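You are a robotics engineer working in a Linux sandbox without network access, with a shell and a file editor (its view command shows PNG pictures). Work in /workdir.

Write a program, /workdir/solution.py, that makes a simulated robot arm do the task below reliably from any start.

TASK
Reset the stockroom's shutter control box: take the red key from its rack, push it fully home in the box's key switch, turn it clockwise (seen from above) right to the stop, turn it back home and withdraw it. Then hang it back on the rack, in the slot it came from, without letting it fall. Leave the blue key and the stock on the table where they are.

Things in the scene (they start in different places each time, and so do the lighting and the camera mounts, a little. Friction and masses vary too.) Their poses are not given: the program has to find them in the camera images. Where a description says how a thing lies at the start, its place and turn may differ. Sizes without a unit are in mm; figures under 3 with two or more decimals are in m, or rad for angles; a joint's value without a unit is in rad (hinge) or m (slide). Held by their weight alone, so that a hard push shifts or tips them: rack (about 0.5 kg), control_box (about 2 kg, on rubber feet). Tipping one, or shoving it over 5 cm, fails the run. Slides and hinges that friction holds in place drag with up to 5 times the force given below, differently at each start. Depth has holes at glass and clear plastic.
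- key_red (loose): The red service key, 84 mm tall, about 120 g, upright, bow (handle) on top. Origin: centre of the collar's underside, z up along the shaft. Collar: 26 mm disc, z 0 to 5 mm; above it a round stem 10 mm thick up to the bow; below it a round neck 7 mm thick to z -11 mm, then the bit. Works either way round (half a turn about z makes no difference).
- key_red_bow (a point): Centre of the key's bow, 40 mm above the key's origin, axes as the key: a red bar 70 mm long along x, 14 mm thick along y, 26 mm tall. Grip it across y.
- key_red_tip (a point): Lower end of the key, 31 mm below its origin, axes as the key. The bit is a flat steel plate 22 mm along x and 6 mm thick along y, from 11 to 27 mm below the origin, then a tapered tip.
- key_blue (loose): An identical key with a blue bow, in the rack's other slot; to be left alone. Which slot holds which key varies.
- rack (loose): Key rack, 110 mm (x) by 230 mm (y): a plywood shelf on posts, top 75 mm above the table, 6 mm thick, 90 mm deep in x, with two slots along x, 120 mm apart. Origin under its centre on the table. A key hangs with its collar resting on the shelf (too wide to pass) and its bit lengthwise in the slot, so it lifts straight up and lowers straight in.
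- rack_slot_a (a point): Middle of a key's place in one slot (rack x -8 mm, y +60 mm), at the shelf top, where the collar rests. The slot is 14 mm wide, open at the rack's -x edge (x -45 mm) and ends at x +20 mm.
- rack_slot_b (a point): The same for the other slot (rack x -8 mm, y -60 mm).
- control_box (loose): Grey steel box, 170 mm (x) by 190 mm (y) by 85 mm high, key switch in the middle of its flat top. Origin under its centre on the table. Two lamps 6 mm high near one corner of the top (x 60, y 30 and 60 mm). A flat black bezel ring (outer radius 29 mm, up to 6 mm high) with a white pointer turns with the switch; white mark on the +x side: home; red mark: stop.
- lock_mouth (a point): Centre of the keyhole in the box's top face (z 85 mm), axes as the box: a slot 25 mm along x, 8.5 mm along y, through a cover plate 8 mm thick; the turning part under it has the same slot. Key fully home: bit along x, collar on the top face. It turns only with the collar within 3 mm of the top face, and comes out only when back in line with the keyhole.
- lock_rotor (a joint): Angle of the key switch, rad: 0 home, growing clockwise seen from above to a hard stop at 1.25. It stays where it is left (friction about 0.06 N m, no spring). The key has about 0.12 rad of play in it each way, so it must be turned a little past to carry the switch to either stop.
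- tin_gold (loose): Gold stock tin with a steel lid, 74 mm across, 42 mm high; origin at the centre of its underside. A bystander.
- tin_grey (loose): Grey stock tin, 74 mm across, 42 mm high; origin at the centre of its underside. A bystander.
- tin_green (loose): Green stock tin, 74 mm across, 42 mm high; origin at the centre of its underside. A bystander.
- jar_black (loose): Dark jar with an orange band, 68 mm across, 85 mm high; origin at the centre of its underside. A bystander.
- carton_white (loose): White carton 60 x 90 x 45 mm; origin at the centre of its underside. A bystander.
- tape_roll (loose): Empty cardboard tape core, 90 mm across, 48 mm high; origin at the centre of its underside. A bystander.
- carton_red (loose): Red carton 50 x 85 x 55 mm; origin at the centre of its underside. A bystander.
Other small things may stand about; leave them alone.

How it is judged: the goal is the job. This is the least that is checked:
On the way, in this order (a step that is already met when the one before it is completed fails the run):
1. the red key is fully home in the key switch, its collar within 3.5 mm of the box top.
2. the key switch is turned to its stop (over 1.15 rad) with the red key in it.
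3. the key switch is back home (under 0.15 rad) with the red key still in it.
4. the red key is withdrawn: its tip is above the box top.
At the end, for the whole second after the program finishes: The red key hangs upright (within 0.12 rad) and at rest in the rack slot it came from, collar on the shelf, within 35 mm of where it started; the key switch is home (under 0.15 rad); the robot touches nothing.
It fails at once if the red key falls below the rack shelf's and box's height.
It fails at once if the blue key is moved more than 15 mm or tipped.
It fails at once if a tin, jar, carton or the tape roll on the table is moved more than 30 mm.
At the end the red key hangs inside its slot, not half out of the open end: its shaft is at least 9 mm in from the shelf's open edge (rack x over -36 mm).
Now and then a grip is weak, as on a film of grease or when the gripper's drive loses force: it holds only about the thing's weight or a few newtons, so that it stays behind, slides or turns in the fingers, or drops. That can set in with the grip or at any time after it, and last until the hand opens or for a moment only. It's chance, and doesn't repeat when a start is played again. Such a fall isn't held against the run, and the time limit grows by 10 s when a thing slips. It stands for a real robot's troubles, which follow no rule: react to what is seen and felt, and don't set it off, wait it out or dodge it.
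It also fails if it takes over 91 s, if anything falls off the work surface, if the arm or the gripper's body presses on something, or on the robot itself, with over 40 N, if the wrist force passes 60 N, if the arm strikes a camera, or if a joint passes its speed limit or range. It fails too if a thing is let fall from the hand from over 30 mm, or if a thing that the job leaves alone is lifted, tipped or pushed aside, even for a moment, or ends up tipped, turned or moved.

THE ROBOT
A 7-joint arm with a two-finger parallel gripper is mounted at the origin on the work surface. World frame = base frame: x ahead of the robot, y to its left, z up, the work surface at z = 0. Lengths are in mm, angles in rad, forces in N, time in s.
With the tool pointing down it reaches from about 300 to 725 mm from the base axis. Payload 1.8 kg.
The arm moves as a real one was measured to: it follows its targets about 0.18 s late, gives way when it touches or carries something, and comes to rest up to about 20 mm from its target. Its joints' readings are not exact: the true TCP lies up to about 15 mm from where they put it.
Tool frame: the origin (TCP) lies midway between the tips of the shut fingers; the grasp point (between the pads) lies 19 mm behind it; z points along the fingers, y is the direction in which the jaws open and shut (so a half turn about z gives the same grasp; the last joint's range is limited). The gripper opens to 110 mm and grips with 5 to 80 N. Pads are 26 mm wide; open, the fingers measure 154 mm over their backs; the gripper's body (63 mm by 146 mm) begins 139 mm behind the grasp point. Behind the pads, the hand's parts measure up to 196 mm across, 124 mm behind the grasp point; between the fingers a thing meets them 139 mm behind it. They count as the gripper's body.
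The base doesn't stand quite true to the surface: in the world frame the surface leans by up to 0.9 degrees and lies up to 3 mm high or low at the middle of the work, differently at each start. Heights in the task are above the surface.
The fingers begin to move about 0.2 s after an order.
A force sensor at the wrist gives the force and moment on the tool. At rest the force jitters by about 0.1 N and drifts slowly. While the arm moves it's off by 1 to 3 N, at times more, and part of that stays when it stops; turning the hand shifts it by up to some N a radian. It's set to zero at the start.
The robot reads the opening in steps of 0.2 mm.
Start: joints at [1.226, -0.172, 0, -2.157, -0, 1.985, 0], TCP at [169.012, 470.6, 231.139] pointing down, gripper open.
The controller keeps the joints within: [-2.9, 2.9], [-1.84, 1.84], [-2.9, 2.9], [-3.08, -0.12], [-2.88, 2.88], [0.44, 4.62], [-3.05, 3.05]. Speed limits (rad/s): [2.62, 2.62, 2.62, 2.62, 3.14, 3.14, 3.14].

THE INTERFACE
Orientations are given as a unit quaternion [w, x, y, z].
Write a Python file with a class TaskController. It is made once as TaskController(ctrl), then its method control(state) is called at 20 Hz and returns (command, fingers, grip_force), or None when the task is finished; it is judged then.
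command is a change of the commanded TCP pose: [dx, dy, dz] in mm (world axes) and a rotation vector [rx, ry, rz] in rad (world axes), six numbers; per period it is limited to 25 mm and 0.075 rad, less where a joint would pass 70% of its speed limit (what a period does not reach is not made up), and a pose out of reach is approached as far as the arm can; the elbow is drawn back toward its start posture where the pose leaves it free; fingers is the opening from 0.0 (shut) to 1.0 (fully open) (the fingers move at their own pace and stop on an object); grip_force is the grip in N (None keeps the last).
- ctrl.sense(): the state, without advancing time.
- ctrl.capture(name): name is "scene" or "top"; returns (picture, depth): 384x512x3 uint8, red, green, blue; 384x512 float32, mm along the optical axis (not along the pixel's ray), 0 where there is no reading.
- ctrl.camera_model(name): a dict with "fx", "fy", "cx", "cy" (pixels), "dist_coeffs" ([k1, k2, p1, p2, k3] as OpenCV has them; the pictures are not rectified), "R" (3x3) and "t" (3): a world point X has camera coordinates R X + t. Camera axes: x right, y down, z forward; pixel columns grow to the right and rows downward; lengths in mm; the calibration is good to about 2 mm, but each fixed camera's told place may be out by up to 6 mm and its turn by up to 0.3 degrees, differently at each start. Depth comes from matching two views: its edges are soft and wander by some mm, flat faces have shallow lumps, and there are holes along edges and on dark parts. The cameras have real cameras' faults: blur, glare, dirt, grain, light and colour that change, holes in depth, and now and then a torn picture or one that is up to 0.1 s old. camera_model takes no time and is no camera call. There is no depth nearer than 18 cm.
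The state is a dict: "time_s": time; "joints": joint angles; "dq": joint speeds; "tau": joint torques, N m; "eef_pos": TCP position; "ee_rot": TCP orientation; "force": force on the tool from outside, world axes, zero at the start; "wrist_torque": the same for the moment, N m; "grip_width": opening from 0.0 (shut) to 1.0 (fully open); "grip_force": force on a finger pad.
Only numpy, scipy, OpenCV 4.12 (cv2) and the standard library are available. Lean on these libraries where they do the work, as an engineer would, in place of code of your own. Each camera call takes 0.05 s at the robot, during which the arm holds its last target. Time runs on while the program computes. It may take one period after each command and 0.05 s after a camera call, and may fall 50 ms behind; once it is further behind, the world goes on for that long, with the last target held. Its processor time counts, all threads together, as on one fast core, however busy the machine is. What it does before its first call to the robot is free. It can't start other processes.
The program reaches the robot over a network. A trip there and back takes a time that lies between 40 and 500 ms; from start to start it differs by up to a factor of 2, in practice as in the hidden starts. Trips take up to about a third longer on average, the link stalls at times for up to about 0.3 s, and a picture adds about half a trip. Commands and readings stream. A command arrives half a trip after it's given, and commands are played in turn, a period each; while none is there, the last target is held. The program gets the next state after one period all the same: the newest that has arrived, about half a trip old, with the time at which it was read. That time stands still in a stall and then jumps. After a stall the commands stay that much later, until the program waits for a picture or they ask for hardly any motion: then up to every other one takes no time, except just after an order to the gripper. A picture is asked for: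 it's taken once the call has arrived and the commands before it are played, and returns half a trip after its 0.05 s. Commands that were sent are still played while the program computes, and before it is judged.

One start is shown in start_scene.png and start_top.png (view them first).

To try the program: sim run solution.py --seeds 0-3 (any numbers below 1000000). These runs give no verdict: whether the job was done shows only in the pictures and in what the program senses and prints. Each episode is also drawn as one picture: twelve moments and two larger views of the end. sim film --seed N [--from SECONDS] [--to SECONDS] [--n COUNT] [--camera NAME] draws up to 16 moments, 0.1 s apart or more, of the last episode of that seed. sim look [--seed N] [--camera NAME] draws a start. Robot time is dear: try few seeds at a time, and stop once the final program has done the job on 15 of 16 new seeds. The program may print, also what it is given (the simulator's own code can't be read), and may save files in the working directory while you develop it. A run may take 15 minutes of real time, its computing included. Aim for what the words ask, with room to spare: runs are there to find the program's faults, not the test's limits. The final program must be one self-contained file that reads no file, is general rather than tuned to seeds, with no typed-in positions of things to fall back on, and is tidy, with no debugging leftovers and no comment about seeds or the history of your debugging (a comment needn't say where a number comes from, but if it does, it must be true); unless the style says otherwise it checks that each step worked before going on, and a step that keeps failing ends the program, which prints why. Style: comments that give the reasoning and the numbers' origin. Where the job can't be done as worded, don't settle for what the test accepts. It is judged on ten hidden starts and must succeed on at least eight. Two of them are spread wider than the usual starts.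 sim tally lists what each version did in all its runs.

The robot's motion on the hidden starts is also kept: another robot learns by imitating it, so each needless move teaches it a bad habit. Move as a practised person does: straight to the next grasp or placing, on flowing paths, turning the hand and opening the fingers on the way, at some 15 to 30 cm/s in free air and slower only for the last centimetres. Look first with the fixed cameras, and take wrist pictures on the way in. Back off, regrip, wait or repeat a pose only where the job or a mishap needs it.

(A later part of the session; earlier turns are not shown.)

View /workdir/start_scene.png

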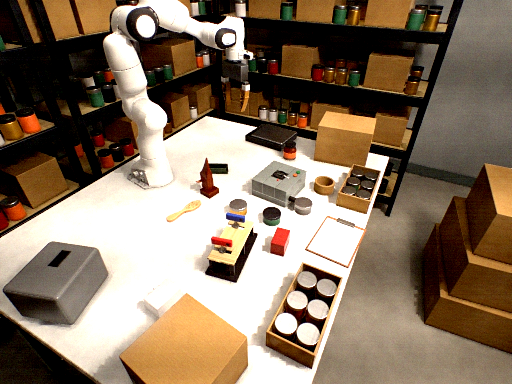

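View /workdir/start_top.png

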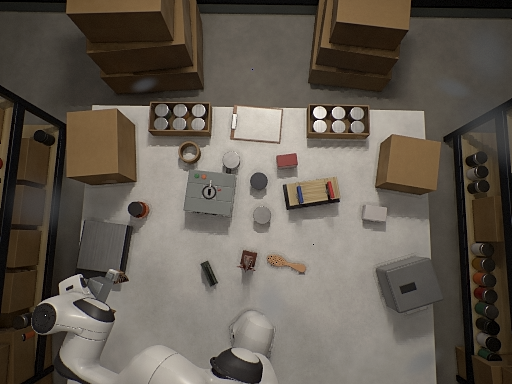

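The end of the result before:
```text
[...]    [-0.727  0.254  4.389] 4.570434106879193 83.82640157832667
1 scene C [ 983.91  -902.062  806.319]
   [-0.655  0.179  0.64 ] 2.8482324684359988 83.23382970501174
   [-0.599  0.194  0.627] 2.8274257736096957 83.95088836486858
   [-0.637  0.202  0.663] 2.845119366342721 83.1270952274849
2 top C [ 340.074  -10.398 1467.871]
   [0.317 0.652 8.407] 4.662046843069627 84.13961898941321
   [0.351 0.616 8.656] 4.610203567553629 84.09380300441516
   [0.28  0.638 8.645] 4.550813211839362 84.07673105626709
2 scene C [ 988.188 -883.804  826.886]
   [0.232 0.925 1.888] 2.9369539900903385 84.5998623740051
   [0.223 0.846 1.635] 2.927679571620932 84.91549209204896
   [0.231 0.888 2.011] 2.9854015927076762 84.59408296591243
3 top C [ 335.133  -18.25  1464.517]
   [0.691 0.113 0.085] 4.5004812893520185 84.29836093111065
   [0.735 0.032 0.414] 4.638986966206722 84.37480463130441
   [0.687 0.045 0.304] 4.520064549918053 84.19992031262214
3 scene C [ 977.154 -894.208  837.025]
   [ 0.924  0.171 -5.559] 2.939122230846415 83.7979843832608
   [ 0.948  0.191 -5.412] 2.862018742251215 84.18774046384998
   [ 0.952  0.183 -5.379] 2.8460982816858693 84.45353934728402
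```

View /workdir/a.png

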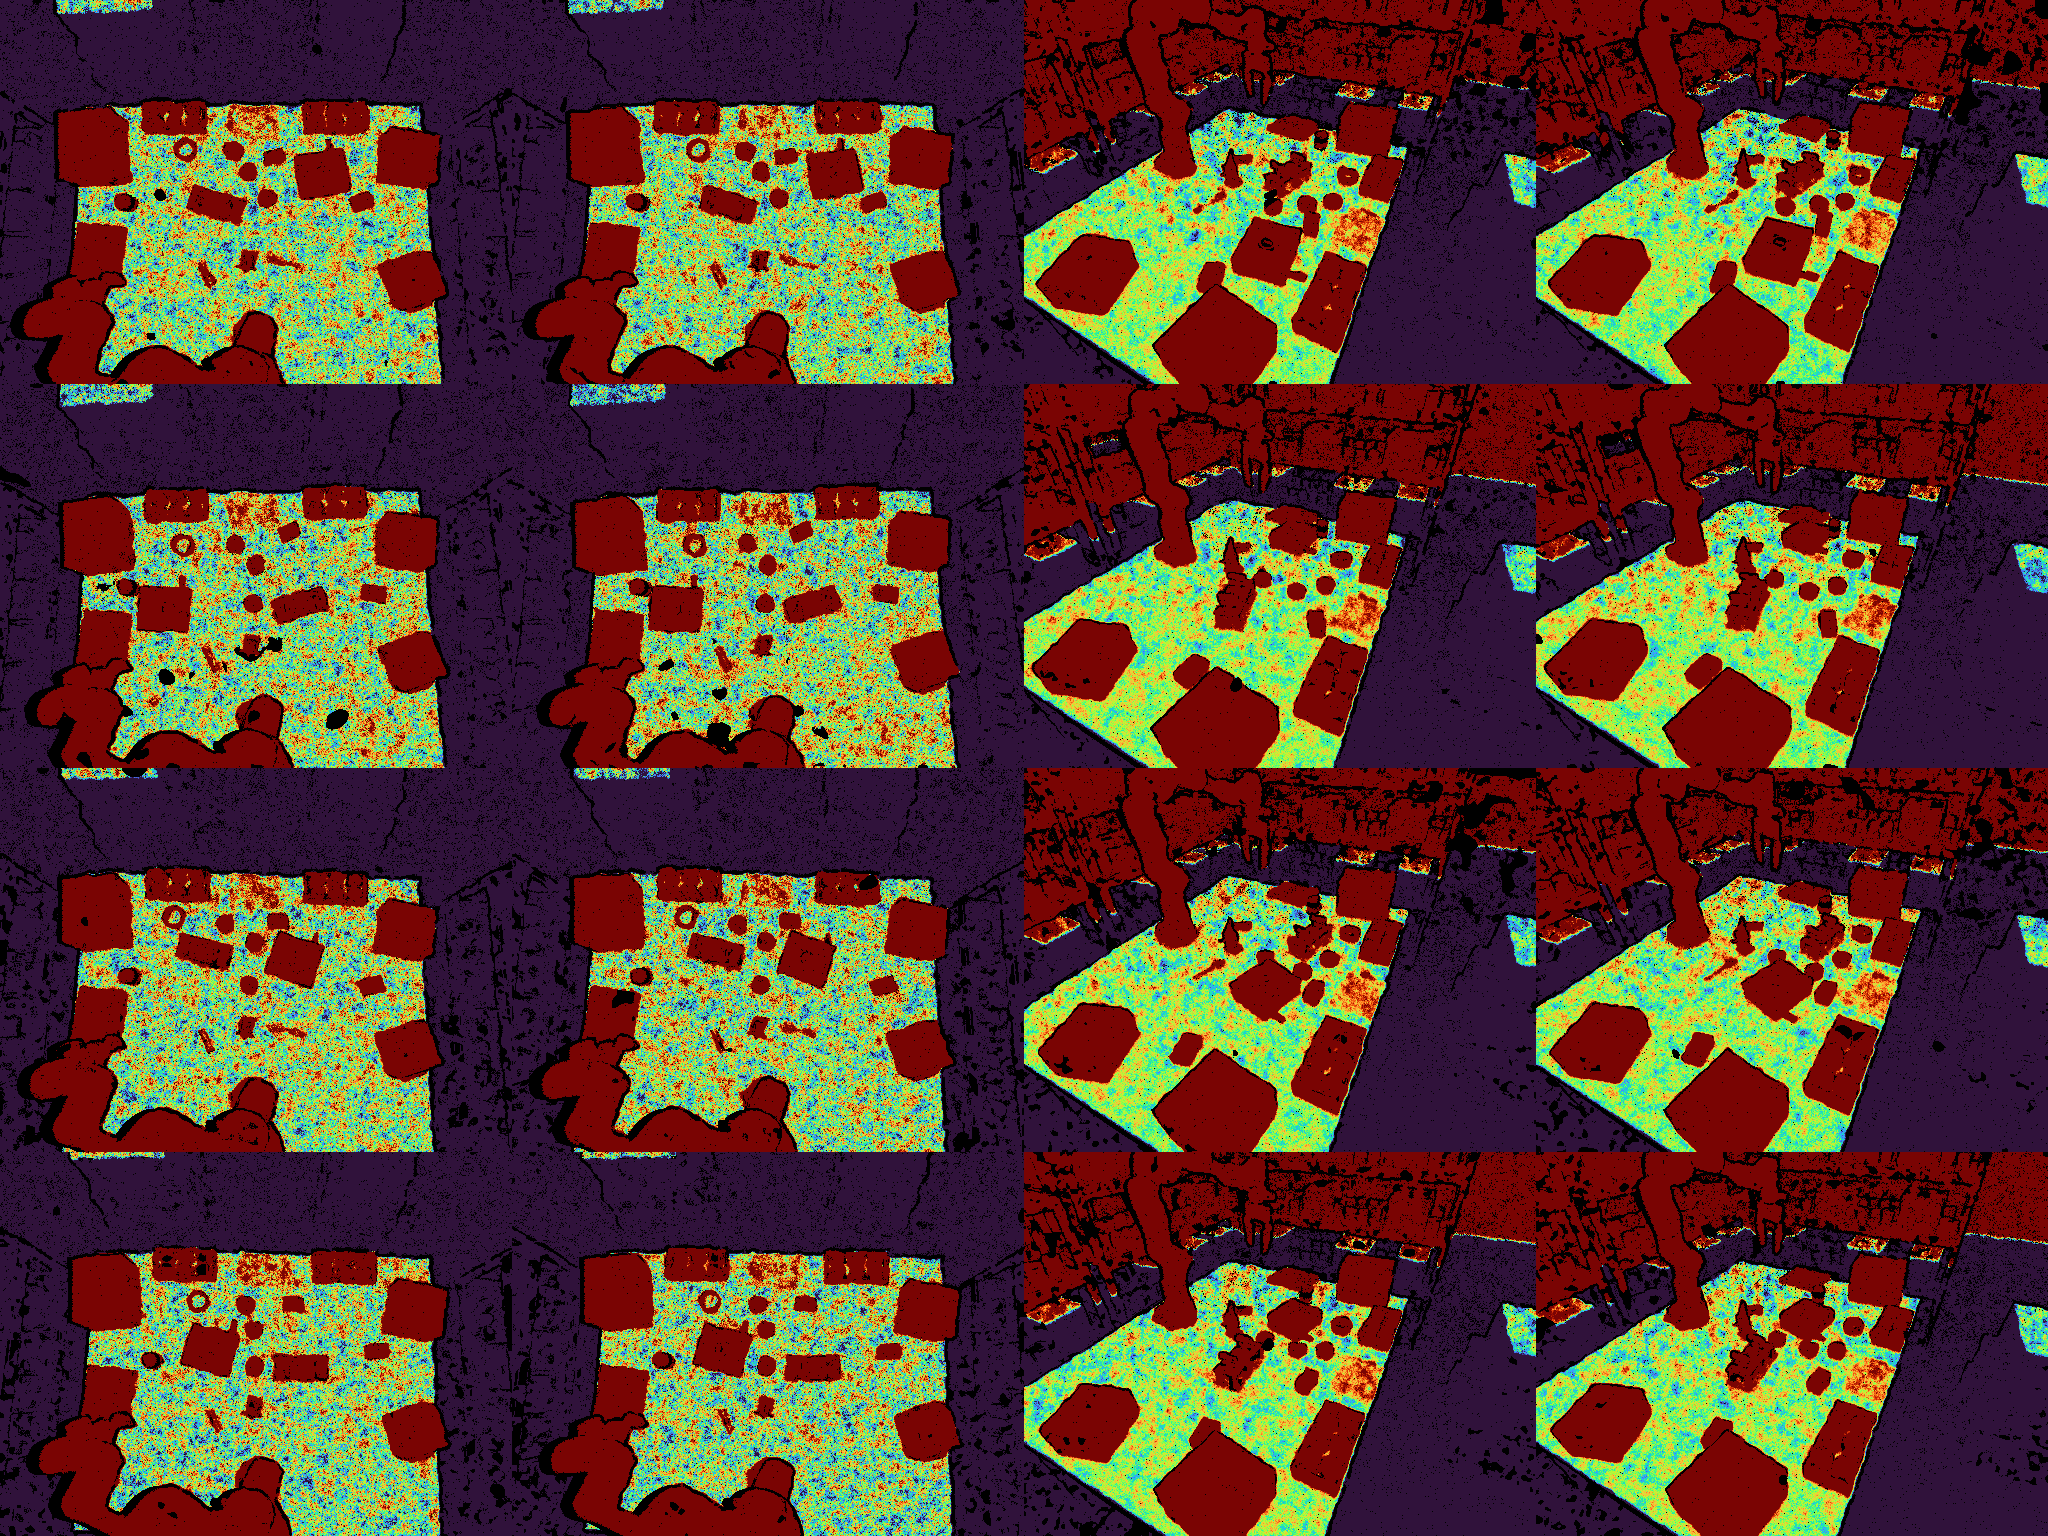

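```bash
cd /workdir; cat > probe1.py <<'E'
import numpy as np, pickle, cv2
from scipy.spatial.transform import Rotation as Ro
def down(yaw): return Ro.from_euler('z',yaw)*Ro.from_euler('x',np.pi)
class TaskController:
    def __init__(s, ctrl):
        s.c=ctrl; s.g=s.run(); s.log=[]; s.pics=[]
        s.p=np.array([169.012, 470.6, 231.139]); s.R=down(1.226); s.f=1.0
    def control(s, st):
        s.st=st
        try: p,R=next(s.g)
        except StopIteration:
            pickle.dump(dict(log=s.log,pics=s.pics,m={n:s.c.camera_model(n) for n in('top','scene')}),open('data/p1.pkl','wb')); return None
        cmd=np.r_[p-s.p,(R*s.R.inv()).as_rotvec()]; s.p=p.copy(); s.R=R
        s.log.append((st,p.copy(),R.as_quat()))
        return cmd,s.f,40
    def move(s,p,yaw,T):
        p0=s.p.copy();R0=s.R;rv=(down(yaw)*R0.inv()).as_rotvec();n=int(T*20)
        for i in range(1,n+1):
            u=i/n;u=u**3*(10-15*u+6*u*u)
            yield p0+(np.array(p)-p0)*u,Ro.from_rotvec(rv*u)*R0
    def wait(s,T):
        for i in range(int(T*20)): yield s.p,s.R
    def ramp(s,v,T):
        for i in range(int(T*20)): yield s.p+np.array(v)*0.05,s.R
    def snap(s):
        s.pics.append((s.c.capture('top'),s.c.capture('scene'),s.c.sense()))
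    def run(s):
        s.snap(); s.f=0.5
        yield from s.move([465,195,170],-0.25,2); yield from s.wait(1.5); s.snap()
        s.f=0.13
        yield from s.move([560,-265,150],0.15,2.5); yield from s.wait(1.5); s.snap()
        for v in ([5,0,0],[-5,0,0],[0,5,0],[0,-5,0],[0,0,5],[0,0,-5]):
            yield from s.ramp(v,3); yield from s.wait(0.5)
        yield from s.move(s.p,0.15-1.4,1.5); yield from s.wait(1); s.snap()
        yield from s.move(s.p,0.15,1.5); yield from s.wait(1)
E
sim run probe1.py --seeds 0
cat > plot.py <<'E'
import numpy as np,cv2
def plot(panels,fn,W=1800,Hh=200):
    ims=[]
    cols=[(0,0,220),(0,150,0),(220,0,0),(0,150,220),(180,0,180),(150,150,0),(0,0,0)]
    for name,t,Y in panels:
        Y=np.asarray(Y,float).reshape(len(t),-1);t=np.asarray(t);im=np.full((Hh,W,3),255,np.uint8)
        lo,hi=np.nanmin(Y),np.nanmax(Y);hi+=1e-9
        X=lambda t_:60+(t_-t[0])/(t[-1]-t[0])*(W-70); Yy=lambda y:Hh-15-(y-lo)/(hi-lo)*(Hh-30)
        st=10**np.floor(np.log10((hi-lo)/2));st*=1 if (hi-lo)/st<7 else 2 if (hi-lo)/st<14 else 5
        for y in np.arange(np.ceil(lo/st)*st,hi,st):
            cv2.line(im,(60,int(Yy(y))),(W,int(Yy(y))),(220,)*3);cv2.putText(im,'%.4g'%round(y,6),(2,int(Yy(y))+4),0,.4,(0,0,0))
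        for x in np.arange(np.ceil(t[0]),t[-1]):
            cv2.line(im,(int(X(x)),0),(int(X(x)),Hh),(220,)*3);cv2.putText(im,'%d'%x,(int(X(x)),Hh-2),0,.4,(0,0,0))
        for j in range(Y.shape[1]):
            cv2.polylines(im,[(np.c_[X(t),Yy(Y[:,j])]*16).astype(np.int32)],False,cols[j],1,cv2.LINE_AA,4)
        cv2.putText(im,name,(70,14),0,.5,(0,0,0));ims.append(im)
    cv2.imwrite(fn,np.vstack(ims))
E
cat > v3.py <<'E'
import pickle,cv2,numpy as np
from plot import plot
from scipy.spatial.transform import Rotation as Ro
d=pickle.load(open('data/p1.pkl','rb'));L=d['log']
g=lambda k:np.array([l[0][k] for l in L]);t=g('time_s');p=np.array([l[1] for l in L])
R=Ro.from_quat(g('ee_rot'),scalar_first=True);Rc=Ro.from_quat([l[2] for l in L])
e=g('eef_pos');k=(t>9)
plot([('pos-cmd',t,np.clip(e-p,-25,25)),('rot err',t,np.clip((R*Rc.inv()).as_rotvec(),-.06,.06)),('pos',t,np.clip(np.c_[e,p]-[560,-265,150]*2,-25,25)),('F',t,g('force')),('M',t,g('wrist_torque')),('w',t,g('grip_width')),('dt',t[1:],np.diff(t))],'a.png')
rows=[]
for a,b,s in d['pics']:
    rows.append(np.hstack([cv2.resize(a[0][120:340,20:400,::-1],None,fx=2,fy=2,interpolation=2),cv2.resize(b[0][40:260,120:400,::-1],None,fx=2,fy=2,interpolation=2)]))
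cv2.imwrite('b.png',np.vstack(rows))
E
python3 v3.py
```

View /workdir/a.png

View /workdir/b.png

```text
seed 0: ran (37.02 s)
  peaks (forces smoothed over 0.04 s; joint_speed as a share of its limit): {'wrist_N': 1.2, 'joint_speed': 0.48}
seed 0 drawn, picture: /workdir/pics/film_5_0.png
1 run
```

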